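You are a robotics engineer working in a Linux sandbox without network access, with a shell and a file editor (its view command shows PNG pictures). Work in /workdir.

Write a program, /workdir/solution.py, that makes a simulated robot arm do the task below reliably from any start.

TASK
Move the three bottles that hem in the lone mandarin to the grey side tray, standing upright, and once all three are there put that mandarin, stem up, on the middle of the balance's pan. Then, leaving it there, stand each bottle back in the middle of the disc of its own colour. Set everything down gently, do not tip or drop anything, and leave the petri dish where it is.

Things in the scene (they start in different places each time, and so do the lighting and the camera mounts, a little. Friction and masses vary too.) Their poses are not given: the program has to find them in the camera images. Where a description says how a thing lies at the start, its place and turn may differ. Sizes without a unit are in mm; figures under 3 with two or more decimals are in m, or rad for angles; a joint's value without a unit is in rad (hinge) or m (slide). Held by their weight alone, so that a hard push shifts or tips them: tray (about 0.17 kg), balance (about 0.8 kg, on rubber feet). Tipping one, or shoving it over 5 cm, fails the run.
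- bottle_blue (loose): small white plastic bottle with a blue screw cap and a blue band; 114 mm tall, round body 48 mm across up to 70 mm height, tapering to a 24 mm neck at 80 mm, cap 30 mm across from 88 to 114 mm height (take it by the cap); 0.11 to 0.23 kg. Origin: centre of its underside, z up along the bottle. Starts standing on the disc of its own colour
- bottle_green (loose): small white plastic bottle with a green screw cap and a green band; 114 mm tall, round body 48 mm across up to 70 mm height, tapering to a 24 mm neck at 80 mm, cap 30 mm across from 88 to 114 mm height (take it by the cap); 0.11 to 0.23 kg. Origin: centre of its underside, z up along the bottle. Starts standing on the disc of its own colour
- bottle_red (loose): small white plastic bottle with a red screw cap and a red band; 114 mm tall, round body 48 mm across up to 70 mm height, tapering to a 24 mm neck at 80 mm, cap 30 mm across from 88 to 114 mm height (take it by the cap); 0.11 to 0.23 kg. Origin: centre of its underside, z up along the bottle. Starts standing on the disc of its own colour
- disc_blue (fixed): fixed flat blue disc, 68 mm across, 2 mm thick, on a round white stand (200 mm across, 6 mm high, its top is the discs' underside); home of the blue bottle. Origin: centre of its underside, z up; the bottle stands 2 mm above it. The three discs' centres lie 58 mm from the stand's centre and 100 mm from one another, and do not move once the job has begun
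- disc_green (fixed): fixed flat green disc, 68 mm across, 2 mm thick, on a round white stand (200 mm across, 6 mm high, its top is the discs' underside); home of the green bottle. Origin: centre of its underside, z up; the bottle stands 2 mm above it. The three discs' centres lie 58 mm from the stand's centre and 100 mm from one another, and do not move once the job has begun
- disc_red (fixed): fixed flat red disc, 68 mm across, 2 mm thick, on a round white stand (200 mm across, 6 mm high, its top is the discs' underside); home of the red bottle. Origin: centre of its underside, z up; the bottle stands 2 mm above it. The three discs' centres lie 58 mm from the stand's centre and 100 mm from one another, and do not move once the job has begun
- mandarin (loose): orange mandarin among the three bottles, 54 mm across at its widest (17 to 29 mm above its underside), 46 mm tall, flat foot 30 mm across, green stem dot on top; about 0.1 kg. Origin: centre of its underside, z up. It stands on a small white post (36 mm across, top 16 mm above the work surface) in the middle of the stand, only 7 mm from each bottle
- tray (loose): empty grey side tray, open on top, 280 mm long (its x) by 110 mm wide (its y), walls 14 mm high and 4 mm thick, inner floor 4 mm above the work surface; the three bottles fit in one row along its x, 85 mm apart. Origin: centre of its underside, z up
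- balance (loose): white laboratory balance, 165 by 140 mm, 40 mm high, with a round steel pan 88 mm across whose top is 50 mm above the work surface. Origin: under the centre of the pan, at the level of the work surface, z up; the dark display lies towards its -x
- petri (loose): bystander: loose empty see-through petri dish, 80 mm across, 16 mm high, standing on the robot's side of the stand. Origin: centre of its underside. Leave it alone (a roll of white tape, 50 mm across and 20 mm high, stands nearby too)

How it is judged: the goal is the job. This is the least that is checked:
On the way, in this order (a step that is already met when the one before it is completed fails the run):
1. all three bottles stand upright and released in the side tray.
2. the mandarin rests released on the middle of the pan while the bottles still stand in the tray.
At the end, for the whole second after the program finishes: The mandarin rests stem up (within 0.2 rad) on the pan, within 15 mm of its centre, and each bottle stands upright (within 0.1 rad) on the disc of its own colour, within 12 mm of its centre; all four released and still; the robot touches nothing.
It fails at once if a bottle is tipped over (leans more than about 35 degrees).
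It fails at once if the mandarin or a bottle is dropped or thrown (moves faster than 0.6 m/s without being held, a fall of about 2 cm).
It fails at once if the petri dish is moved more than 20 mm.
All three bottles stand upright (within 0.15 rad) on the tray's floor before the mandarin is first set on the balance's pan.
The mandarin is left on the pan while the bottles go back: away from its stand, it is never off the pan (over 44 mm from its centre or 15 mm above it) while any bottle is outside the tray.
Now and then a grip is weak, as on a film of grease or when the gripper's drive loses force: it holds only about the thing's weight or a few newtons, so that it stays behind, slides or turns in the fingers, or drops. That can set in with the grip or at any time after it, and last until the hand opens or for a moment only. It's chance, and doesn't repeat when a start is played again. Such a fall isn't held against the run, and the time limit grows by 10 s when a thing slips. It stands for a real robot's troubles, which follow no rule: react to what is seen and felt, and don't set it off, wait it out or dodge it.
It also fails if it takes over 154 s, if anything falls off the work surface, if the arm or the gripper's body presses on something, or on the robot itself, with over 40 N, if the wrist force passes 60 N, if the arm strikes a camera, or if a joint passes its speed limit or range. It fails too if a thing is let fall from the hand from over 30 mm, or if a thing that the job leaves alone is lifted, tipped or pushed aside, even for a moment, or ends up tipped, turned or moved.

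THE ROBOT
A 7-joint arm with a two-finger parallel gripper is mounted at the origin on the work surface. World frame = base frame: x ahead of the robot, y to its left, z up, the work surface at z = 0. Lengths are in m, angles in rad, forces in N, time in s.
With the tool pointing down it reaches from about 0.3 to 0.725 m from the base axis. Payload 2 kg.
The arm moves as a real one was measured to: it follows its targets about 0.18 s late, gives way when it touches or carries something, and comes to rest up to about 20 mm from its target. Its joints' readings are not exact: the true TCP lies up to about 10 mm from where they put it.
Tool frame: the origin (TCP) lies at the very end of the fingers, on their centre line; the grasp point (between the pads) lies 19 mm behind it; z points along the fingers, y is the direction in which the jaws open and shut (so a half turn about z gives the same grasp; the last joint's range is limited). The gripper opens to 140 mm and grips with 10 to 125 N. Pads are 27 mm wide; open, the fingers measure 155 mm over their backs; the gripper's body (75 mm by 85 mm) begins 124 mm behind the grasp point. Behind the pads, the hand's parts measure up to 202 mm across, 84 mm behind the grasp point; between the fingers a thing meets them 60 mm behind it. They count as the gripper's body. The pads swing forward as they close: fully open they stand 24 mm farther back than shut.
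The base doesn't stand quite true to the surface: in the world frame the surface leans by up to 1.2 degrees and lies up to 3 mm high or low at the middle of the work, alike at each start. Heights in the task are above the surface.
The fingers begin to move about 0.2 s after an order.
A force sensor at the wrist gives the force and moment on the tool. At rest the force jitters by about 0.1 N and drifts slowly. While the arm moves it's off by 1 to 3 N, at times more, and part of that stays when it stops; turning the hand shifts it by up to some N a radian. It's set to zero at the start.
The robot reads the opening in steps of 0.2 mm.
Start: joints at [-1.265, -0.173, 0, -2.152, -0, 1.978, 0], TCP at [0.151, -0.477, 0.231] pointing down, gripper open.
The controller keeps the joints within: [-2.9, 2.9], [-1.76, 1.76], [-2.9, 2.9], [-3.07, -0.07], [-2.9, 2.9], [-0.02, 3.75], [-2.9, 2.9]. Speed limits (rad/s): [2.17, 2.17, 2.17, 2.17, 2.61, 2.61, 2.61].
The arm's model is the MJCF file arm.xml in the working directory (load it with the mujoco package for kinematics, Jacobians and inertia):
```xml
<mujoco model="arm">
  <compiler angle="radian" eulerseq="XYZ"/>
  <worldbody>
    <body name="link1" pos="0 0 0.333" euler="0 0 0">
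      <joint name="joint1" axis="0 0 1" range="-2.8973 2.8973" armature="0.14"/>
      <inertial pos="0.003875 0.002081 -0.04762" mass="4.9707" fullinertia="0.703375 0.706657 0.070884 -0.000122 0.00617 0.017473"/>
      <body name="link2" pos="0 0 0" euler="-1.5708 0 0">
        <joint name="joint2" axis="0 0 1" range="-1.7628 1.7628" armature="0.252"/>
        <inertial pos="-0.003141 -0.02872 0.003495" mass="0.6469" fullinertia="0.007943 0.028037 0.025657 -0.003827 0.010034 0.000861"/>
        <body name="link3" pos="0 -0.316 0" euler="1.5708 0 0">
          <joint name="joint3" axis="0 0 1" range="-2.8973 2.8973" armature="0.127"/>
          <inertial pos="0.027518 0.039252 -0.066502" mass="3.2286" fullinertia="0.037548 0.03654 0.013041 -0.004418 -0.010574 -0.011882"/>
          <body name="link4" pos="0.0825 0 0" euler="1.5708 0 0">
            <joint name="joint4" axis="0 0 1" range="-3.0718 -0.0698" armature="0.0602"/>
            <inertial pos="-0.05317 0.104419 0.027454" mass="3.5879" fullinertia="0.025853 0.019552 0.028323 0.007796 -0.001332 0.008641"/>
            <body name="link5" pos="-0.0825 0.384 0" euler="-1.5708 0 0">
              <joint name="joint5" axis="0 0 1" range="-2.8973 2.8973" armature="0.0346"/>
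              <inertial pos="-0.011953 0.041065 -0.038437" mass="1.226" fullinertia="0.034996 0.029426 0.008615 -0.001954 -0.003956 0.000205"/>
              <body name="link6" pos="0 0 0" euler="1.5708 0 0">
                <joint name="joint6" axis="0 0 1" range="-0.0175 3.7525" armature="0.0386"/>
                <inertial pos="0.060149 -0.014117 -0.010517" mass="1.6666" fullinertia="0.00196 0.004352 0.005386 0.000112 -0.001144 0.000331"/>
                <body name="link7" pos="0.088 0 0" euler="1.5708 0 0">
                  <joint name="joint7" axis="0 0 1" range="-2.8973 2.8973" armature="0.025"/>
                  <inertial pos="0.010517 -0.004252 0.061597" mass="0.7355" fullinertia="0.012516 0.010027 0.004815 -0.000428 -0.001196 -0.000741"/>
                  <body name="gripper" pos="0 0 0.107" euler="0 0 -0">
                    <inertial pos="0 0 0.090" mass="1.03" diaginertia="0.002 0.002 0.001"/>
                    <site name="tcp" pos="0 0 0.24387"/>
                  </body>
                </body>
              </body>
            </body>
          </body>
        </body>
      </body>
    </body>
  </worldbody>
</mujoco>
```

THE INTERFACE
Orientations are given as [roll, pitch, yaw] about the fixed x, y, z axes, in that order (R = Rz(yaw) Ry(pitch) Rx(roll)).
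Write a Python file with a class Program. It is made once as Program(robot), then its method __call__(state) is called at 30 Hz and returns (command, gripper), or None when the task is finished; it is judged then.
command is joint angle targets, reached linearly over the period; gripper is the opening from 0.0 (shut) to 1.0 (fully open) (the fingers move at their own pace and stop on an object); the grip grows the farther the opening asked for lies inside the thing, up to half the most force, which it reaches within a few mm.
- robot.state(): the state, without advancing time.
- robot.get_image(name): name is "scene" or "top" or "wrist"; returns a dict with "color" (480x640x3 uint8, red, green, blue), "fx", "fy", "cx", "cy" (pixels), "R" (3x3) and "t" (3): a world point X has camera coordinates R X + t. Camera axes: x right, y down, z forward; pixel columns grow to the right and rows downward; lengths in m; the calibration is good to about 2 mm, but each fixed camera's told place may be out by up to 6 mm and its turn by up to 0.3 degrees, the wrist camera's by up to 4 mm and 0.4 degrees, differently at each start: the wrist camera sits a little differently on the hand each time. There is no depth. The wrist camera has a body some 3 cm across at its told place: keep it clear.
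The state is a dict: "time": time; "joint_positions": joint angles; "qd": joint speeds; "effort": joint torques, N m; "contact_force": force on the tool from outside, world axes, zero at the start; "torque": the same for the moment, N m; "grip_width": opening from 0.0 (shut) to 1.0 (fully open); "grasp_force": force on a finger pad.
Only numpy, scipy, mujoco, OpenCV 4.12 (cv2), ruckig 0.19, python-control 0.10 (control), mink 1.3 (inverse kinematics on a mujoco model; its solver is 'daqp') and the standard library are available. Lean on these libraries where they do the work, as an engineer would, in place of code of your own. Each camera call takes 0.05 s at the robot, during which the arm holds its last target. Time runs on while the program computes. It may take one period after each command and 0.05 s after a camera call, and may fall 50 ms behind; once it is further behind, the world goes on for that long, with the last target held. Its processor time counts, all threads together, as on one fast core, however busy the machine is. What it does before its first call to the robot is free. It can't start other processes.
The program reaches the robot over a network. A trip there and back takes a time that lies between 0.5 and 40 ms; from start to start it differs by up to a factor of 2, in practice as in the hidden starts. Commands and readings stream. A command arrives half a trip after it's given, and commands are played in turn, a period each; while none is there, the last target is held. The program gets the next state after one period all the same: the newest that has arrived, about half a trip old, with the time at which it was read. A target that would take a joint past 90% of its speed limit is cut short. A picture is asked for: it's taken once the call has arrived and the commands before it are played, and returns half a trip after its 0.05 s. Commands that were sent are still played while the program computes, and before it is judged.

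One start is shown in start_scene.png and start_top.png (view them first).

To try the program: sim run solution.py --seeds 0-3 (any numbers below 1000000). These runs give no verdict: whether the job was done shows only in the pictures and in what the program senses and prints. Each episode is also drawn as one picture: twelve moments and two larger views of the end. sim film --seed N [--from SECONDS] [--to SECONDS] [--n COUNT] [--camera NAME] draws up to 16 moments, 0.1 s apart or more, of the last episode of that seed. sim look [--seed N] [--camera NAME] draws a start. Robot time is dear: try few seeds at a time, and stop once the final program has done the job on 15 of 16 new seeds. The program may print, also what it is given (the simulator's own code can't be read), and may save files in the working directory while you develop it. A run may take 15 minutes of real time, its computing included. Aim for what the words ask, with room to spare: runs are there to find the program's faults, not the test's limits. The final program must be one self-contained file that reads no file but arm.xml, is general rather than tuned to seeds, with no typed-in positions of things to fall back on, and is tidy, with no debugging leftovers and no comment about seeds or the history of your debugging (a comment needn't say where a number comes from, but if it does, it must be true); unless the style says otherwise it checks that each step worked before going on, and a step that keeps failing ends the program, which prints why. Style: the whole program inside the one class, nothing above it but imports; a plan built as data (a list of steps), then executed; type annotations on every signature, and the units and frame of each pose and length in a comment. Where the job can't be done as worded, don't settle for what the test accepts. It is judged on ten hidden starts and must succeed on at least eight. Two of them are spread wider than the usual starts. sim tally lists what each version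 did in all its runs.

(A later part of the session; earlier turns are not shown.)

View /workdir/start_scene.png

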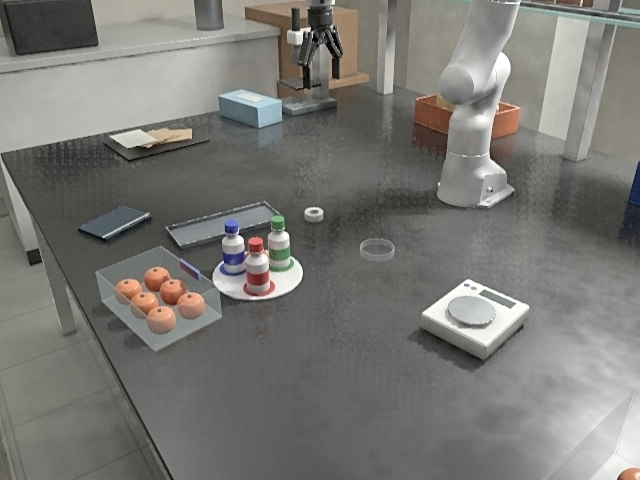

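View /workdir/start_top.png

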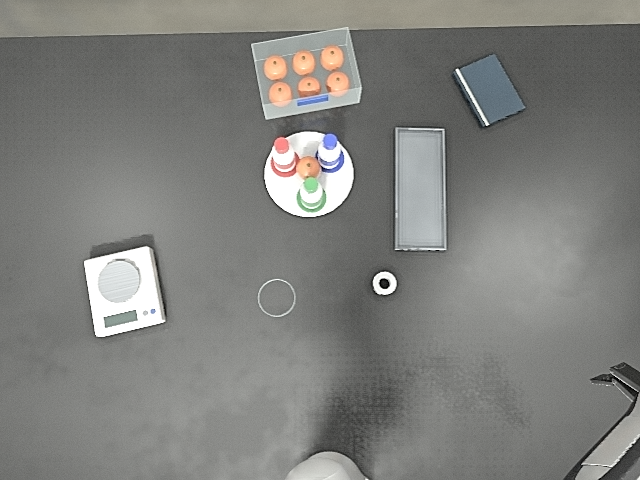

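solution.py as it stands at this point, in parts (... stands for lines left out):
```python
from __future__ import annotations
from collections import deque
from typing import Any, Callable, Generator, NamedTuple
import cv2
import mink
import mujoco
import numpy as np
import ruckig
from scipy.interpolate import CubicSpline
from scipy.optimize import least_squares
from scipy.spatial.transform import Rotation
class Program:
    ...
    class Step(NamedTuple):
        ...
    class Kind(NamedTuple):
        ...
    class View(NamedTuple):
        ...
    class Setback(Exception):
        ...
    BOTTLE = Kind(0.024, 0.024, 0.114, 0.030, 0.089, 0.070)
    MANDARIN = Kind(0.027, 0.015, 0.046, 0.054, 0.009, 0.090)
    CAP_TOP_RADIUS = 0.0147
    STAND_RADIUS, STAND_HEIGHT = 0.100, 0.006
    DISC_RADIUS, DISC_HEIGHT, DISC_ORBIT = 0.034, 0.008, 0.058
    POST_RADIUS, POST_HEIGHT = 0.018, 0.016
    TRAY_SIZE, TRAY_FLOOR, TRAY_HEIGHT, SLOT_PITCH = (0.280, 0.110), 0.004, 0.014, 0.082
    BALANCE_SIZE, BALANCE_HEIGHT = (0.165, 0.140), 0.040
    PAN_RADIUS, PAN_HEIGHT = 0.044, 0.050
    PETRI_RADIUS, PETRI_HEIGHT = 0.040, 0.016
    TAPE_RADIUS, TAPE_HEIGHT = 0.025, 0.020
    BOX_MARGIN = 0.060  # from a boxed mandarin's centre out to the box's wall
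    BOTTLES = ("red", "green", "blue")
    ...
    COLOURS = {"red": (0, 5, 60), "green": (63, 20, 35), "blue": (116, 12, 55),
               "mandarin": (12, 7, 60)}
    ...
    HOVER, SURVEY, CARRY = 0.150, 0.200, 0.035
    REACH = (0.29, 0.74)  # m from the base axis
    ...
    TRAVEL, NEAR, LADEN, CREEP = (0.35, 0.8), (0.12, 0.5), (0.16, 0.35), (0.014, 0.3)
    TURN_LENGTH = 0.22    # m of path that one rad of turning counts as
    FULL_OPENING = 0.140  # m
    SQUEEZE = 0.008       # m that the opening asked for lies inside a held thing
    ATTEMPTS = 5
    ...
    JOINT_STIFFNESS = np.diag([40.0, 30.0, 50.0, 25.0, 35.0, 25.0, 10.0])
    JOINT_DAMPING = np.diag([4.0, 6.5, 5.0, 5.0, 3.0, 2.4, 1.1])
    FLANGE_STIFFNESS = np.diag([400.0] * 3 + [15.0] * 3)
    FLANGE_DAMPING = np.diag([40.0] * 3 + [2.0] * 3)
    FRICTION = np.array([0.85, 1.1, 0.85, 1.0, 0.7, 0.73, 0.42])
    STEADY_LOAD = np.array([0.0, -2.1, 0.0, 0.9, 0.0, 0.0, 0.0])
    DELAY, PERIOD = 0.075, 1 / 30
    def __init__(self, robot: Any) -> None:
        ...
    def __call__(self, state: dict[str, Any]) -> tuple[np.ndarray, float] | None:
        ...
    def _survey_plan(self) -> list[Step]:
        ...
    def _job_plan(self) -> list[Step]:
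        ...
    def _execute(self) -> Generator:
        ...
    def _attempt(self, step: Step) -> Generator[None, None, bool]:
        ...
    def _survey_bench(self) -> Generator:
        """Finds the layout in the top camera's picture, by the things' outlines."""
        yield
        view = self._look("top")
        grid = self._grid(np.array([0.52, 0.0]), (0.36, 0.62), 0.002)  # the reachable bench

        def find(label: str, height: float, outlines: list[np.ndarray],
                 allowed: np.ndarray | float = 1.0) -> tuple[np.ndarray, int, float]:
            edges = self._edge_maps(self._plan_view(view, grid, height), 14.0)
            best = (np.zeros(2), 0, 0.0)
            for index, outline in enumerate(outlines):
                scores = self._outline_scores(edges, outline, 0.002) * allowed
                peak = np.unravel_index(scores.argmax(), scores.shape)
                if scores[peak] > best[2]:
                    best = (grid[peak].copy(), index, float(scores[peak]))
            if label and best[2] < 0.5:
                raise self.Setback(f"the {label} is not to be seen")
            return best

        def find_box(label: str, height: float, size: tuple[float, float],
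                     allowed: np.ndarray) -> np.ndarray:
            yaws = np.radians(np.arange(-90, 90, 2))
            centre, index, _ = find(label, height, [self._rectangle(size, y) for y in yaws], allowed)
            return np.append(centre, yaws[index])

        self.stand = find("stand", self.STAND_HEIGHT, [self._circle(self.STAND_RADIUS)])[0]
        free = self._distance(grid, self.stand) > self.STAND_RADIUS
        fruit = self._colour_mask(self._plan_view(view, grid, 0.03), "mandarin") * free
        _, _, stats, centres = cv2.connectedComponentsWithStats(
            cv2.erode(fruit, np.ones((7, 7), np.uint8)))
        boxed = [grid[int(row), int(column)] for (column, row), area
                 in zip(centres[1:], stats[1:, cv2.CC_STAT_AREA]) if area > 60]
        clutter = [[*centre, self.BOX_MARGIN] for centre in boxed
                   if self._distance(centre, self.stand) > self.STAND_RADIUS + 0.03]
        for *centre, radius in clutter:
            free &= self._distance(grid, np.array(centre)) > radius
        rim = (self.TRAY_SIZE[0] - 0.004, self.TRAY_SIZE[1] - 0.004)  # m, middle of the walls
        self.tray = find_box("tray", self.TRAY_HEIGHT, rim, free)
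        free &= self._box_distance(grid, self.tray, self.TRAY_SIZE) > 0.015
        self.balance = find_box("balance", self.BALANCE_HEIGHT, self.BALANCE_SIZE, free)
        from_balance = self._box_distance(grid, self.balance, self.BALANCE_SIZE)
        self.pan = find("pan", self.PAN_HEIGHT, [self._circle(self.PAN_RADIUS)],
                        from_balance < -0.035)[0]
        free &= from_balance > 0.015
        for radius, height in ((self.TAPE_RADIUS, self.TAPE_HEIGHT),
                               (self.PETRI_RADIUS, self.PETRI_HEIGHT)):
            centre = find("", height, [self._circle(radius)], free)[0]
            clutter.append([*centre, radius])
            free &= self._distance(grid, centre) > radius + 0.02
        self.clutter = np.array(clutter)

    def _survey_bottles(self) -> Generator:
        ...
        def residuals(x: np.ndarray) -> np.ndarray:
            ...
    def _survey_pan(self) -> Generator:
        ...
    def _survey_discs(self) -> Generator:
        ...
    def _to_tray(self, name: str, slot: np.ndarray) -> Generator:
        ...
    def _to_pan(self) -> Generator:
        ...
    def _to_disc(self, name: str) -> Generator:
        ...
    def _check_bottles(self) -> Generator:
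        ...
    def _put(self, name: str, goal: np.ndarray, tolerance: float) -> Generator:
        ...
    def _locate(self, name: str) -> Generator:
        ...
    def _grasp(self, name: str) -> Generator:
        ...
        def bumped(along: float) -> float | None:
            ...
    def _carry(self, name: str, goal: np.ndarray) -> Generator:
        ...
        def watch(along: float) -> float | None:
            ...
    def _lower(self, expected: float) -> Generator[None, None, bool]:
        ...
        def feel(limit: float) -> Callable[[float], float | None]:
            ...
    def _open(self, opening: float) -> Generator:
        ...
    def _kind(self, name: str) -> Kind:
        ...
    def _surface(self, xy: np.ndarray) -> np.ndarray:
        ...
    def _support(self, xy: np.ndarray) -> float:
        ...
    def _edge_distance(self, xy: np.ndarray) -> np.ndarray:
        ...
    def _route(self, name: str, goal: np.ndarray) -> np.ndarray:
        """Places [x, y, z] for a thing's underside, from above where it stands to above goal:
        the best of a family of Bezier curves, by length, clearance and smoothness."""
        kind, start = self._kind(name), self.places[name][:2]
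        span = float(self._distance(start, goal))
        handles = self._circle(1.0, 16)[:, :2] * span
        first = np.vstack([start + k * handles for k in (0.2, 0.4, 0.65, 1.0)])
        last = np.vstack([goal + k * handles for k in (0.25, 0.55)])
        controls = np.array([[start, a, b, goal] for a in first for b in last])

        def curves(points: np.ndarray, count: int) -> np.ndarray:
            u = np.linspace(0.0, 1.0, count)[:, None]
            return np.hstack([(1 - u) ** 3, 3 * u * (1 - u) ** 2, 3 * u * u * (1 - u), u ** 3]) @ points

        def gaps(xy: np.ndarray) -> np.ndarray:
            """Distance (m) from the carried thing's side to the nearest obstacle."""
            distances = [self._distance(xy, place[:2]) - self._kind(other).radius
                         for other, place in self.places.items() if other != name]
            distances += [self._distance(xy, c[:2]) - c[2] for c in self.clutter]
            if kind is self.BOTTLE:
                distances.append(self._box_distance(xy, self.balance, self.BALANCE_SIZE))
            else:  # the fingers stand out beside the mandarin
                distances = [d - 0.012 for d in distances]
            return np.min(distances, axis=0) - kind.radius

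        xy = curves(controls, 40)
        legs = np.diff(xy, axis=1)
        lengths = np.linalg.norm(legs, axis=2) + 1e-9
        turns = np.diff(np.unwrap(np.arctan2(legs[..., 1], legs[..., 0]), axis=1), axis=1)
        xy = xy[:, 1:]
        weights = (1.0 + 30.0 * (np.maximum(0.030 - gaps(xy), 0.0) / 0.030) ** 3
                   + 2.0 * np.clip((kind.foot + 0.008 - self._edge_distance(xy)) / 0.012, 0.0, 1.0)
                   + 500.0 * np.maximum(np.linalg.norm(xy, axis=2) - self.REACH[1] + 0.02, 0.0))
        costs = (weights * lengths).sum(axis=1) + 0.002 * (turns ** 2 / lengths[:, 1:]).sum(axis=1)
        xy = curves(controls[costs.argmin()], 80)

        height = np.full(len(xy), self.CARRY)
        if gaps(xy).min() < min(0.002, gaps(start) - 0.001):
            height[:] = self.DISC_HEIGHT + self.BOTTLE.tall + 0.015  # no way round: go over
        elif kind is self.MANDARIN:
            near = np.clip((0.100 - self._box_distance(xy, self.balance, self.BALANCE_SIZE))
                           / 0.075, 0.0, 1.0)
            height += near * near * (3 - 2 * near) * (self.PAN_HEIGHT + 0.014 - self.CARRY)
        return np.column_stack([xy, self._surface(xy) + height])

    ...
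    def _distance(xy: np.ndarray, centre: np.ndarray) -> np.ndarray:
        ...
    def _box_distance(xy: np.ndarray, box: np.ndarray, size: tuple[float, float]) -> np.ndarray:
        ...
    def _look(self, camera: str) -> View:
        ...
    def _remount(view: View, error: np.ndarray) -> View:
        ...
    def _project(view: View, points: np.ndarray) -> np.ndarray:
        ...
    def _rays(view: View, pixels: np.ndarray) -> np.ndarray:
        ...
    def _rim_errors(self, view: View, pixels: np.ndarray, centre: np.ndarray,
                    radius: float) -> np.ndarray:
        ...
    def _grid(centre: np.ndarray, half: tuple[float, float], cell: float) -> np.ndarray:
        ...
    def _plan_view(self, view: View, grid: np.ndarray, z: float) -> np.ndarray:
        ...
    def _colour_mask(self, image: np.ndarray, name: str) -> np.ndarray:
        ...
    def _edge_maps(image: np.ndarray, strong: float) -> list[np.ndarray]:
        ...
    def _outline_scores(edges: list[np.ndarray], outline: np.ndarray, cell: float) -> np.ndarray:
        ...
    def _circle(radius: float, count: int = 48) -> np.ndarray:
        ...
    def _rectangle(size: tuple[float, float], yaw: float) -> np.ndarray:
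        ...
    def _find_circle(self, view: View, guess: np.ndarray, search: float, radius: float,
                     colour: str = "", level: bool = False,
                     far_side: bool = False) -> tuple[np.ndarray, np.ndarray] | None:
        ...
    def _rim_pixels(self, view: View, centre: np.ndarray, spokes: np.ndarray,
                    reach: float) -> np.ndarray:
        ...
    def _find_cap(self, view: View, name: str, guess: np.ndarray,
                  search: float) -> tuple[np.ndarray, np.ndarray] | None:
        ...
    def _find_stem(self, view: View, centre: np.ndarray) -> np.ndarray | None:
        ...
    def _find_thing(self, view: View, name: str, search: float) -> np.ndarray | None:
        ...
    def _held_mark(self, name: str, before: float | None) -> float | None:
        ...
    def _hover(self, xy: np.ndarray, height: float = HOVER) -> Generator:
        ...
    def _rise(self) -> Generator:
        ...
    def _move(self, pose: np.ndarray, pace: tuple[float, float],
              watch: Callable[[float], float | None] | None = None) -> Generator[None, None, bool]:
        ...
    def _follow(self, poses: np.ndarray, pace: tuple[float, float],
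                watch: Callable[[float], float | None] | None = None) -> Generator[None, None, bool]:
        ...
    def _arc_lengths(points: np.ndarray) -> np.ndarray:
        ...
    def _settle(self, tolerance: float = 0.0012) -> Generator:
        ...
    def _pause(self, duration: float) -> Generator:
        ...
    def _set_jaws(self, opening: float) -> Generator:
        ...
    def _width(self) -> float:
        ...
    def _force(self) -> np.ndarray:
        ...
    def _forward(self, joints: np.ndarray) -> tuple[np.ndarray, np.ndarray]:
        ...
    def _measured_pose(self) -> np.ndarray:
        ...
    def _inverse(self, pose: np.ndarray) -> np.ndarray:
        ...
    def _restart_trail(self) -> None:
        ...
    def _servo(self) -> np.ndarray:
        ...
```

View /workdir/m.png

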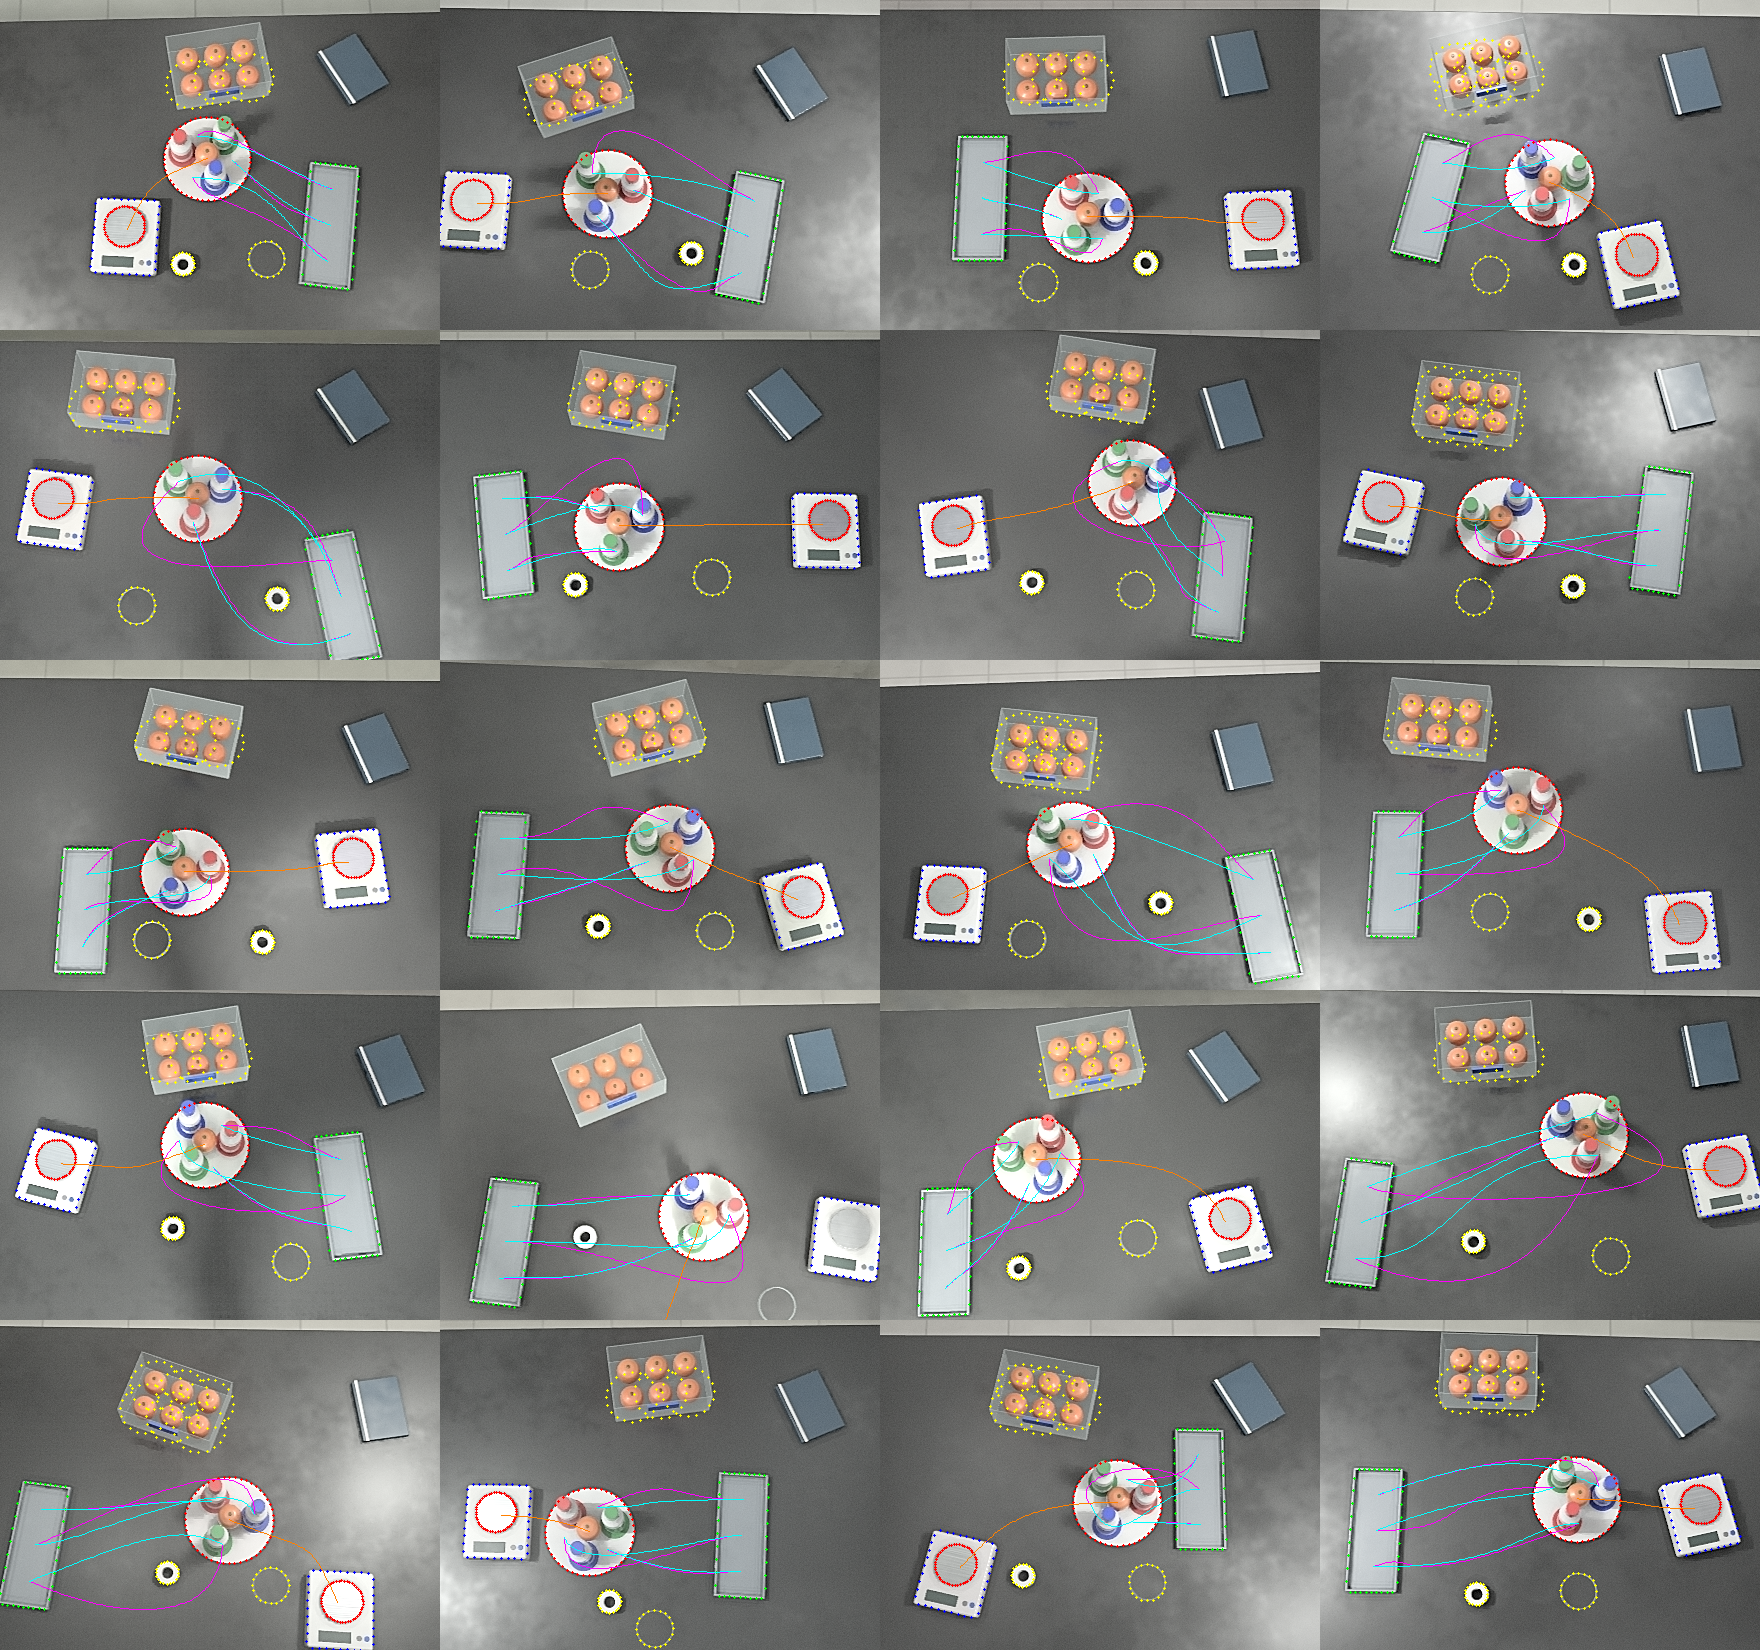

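```bash
cd /workdir; python - <<'E'
s=open('solution.py').read()
s=s.replace('''        self.pan = find("pan", self.PAN_HEIGHT, [self._circle(self.PAN_RADIUS)],
                        from_balance < -0.035)[0]''','''        self.pan = find("", self.PAN_HEIGHT, [self._circle(self.PAN_RADIUS)],
                        from_balance < -0.045)[0]''')
s=s.replace('''                   + 500.0 * np.maximum(np.linalg.norm(xy, axis=2) - self.REACH[1] + 0.02, 0.0))''','''                   + 500.0 * np.abs(radii - np.clip(radii, self.REACH[0] + 0.03, self.REACH[1] - 0.02)))''')
s=s.replace('''        xy = xy[:, 1:]
''','''        xy = xy[:, 1:]
        radii = np.linalg.norm(xy, axis=2)
''')
open('solution.py','w').write(s)
E
cat > wrap.txt <<'E'

import pickle,sys,traceback
Base=Program
class Program(Base):
    def __init__(s,r):
        super().__init__(r); s.log=[]; s.ims=[]; s.ev=[]; s.tag=None
    def dump(s):
        pickle.dump((s.log,s.ims,s.ev,{k:getattr(s,k) for k in 'stand pan tray balance clutter levels places discs mount_error'.split()}),open(f'd/r_{s.tag}.pkl','wb'))
    def __call__(s,st):
        try: o=super().__call__(st)
        except Exception: s.dump(); raise
        if o is None:
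            print('tag',s.tag,'mount',np.round(s.mount_error*1e3,1),'levels',np.round(np.array(s.levels)*1e3).tolist()); s.dump(); return None
        s.log.append(dict(s.state,cmd=o[0],g=o[1],pose=s.pose.copy(),meas=s._measured_pose()))
        return o
    def _look(s,c):
        v=super()._look(c)
        if s.tag is None: s.tag=int(v.image.sum())%100000
        s.ims.append((s.state['time'],sys._getframe(1).f_code.co_name,tuple(v))); return v
    def _held_mark(s,n,*a):
        m=super()._held_mark(n,*a); s.ev.append((s.state['time'],'mark',n,m)); return m
    def _find_thing(s,v,n,*a):
        m=super()._find_thing(v,n,*a); s.ev.append((s.state['time'],'find',n,m,s.places[n].copy())); return m
E
cat > dev.sh <<'E'
cat solution.py wrap.txt $2 > dev.py; sim run dev.py --seeds $1
E
cat > pl.py <<'E'
import pickle,sys,numpy as np
import matplotlib; matplotlib.use('Agg'); import matplotlib.pyplot as P
log,ims,ev,S=pickle.load(open(f'd/r_{sys.argv[1]}.pkl','rb'))
a0,a1=map(float,sys.argv[2:4]) if len(sys.argv)>2 else (0,200)
log=[l for l in log if a0<=l['time']<=a1];A=lambda k:np.array([l[k] for l in log]);t=A('time')
f,a=P.subplots(6,1,figsize=(18,14),sharex=True)
a[0].plot(t,A('pose')[:,2],t,A('meas')[:,2]);a[1].plot(t,np.stack([A('meas')[:,j]-np.interp(t-.075,t,A('pose')[:,j]) for j in range(3)],1)*1e3);a[1].set_ylim(-10,10)
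a[2].plot(t,A('contact_force'));a[3].plot(t,A('grip_width')*140,t,A('g')*140,t,A('grasp_force'))
m=np.array([(e[0],-1 if e[3] is None else e[3]*1e3) for e in ev if e[1]=='mark' and a0<=e[0]<=a1]).reshape(-1,2);a[4].plot(*m.T,'.')
a[5].plot(t[1:],np.diff(A('meas')[:,:3],axis=0)/np.maximum(np.diff(t),1e-3)[:,None])
for x in a:x.grid()
P.tight_layout();P.savefig('m3.png')
np.set_printoptions(precision=1,suppress=True)
for e in ev:
    if e[1]=='find' and a0<=e[0]<=a1: print(round(e[0],1),e[2],None if e[3] is None else (e[3]*1e3,(e[3]-e[4])*1e3))
E
sh dev.sh 1
```

```text
seed 1: stopped at 103.54 s: the program stopped with an error, or used up its computing time (103.54 s, 1.12 s of it while the program computed)
  peaks (forces smoothed over 0.04 s; joint_speed as a share of its limit): {'wrist_N': 9.37, 'joint_speed': 1.0}
  printed:
    Traceback (most recent call last):
      File "/workdir/dev.py", line 876, in __call__
        print('tag',s.tag,'mount',np.round(s.mount_error*1e3,1),'levels',np.round(np.array(s.levels)*1e3).tolist()); s.dump(); return None
                                                                                                                     ~~~~~~^^
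      File "/workdir/dev.py", line 871, in dump
        pickle.dump((s.log,s.ims,s.ev,{k:getattr(s,k) for k in 'stand pan tray balance clutter levels places discs mount_error'.split()}),open(f'd/r_{s.tag}.pkl','wb'))
        ~~~~~~~~~~~^^^^^^^^^^^^^^^^^^^^^^^^^^^^^^^^^^^^^^^^^^^^^^^^^^^^^^^^^^^^^^^^^^^^^^^^^^^^^^^^^^^^^^^^^^^^^^^^^^^^^^^^^^^^^^^^^^^^^^^^^^^^^^^^^^^^^^^^^^^^^^^^^^^^^
    OSError: [Errno 27] File too large
      0.1 s  find the things on the bench: done
      6.3 s  find the bottles: done
     11.9 s  stand the green bottle in the tray: it slid in the fingers
     20.3 s  stand the green bottle in the tray: it slid in the fingers
     30.2 s  stand the green bottle in the tray: done
     41.1 s  stand the red bottle in the tray: done
     52.0 s  stand the blue bottle in the tray: done
     54.8 s  measure the pan: done
     67.0 s  put the mandarin on the pan: done
     69.2 s  measure the discs: done
     81.1 s  stand the blue bottle on its disc: done
     91.4 s  stand the red bottle on its disc: done
    102.2 s  stand the green bottle on its disc: done
    103.5 s  check the bottles: done
    Finished.
    tag 82469 mount [ 2.9 -2.1 -0.5  1.1  1.3 -0.3] levels [[643.0, 114.0, 3.0], [437.0, 314.0, 3.0], [519.0, 314.0, 5.0], [355.0, 314.0, 3.0], [484.0, -313.0, -1.0], [484.0, -313.0, 5.0], [591.0, 90.0, -7.0], [690.0, 80.0, 1.0], [649.0, 171.0, -4.0]]
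seed 1 drawn, picture: /workdir/pics/film_25_1.png
1 run
```

View /workdir/pics/film_25_1.png

```bash
cd /workdir; ls -la d/r_*; python - <<'E'
s=open('wrap.txt').read()
s=s.replace("pickle.dump((s.log,s.ims,","pickle.dump((s.log,[(t,n,(cv2.imencode('.jpg',v[0],[1,95 if n!='_held_mark' else 88])[1],*v[1:])) for t,n,v in s.ims],")
open('wrap.txt','w').write(s)
E
python - <<'E'
import pickle,pickletools,numpy as np
# salvage the state log from the truncated dump
import io
class U(pickle._Unpickler): pass
u=U(open('/workdir/d/r_82469.pkl','rb'))
try:u.load()
except Exception as e: print(repr(e))
for st in u.metastack+[u.stack]:
    for o in st:
        if isinstance(o,list) and o and isinstance(o[0],dict): pickle.dump((o,[],[],{}),open('/workdir/d/r_1.pkl','wb'));log=o
qd=np.array([l['qd'] for l in log]);t=np.array([l['time'] for l in log]);print(np.abs(qd).max(0),t[np.abs(qd).argmax(0)])
E
python pl.py 1 0 42
```

View /workdir/m3.png

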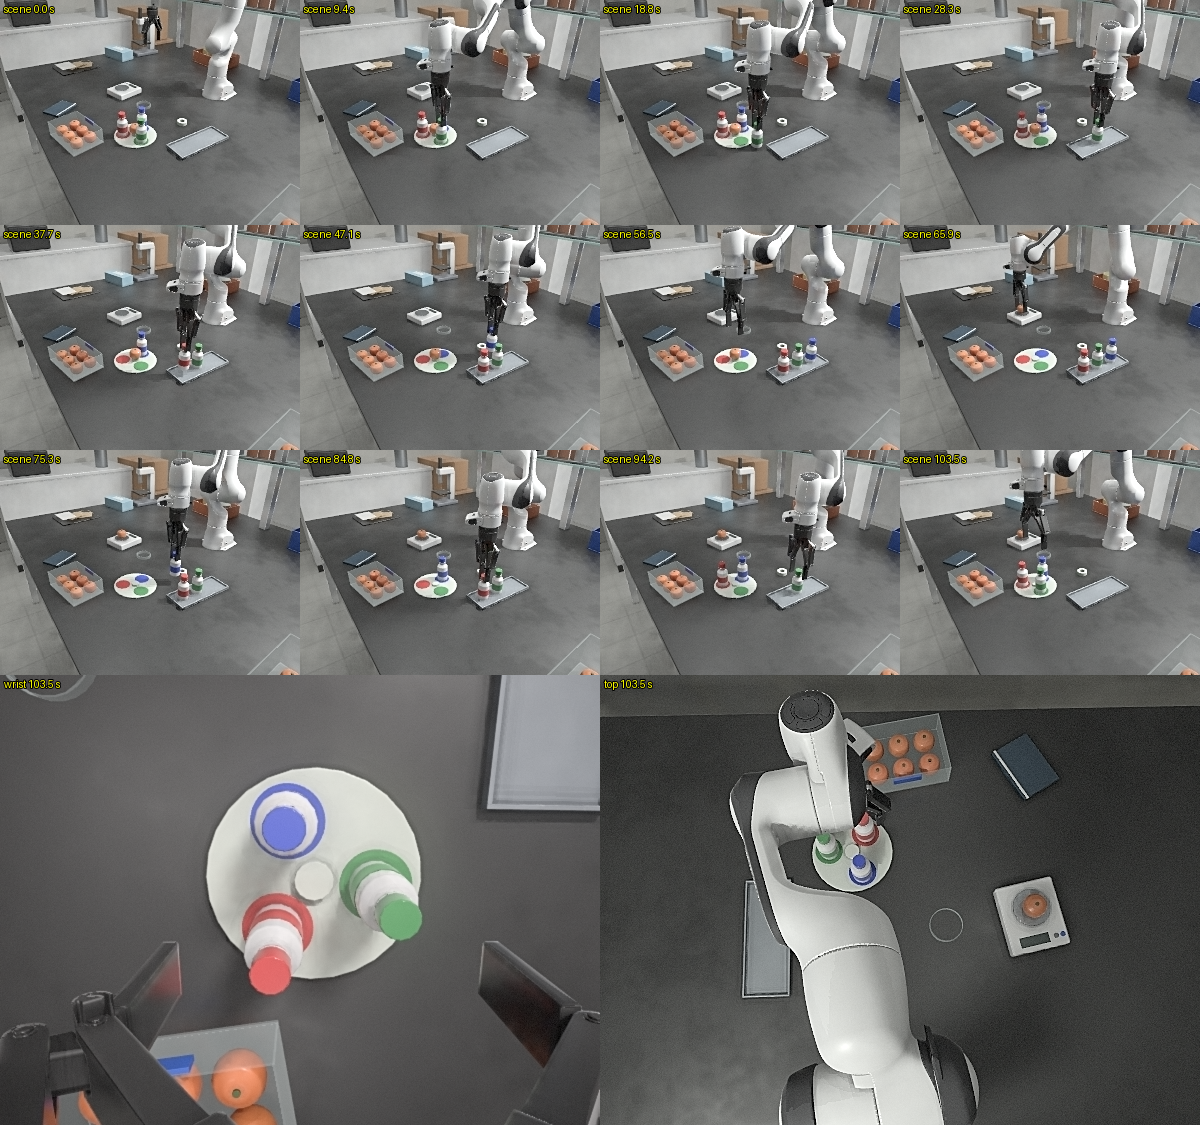

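```text
-rw-r--r-- 1 agent agent 67108864 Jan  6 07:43 d/r_82469.pkl
EOFError()
[2.17803223 1.39670654 0.19989056 1.36064842 0.05779548 0.46777832
 2.61165654] [ 1.5917  2.1583  1.625   2.125   2.5583 66.3333  1.5917]
```

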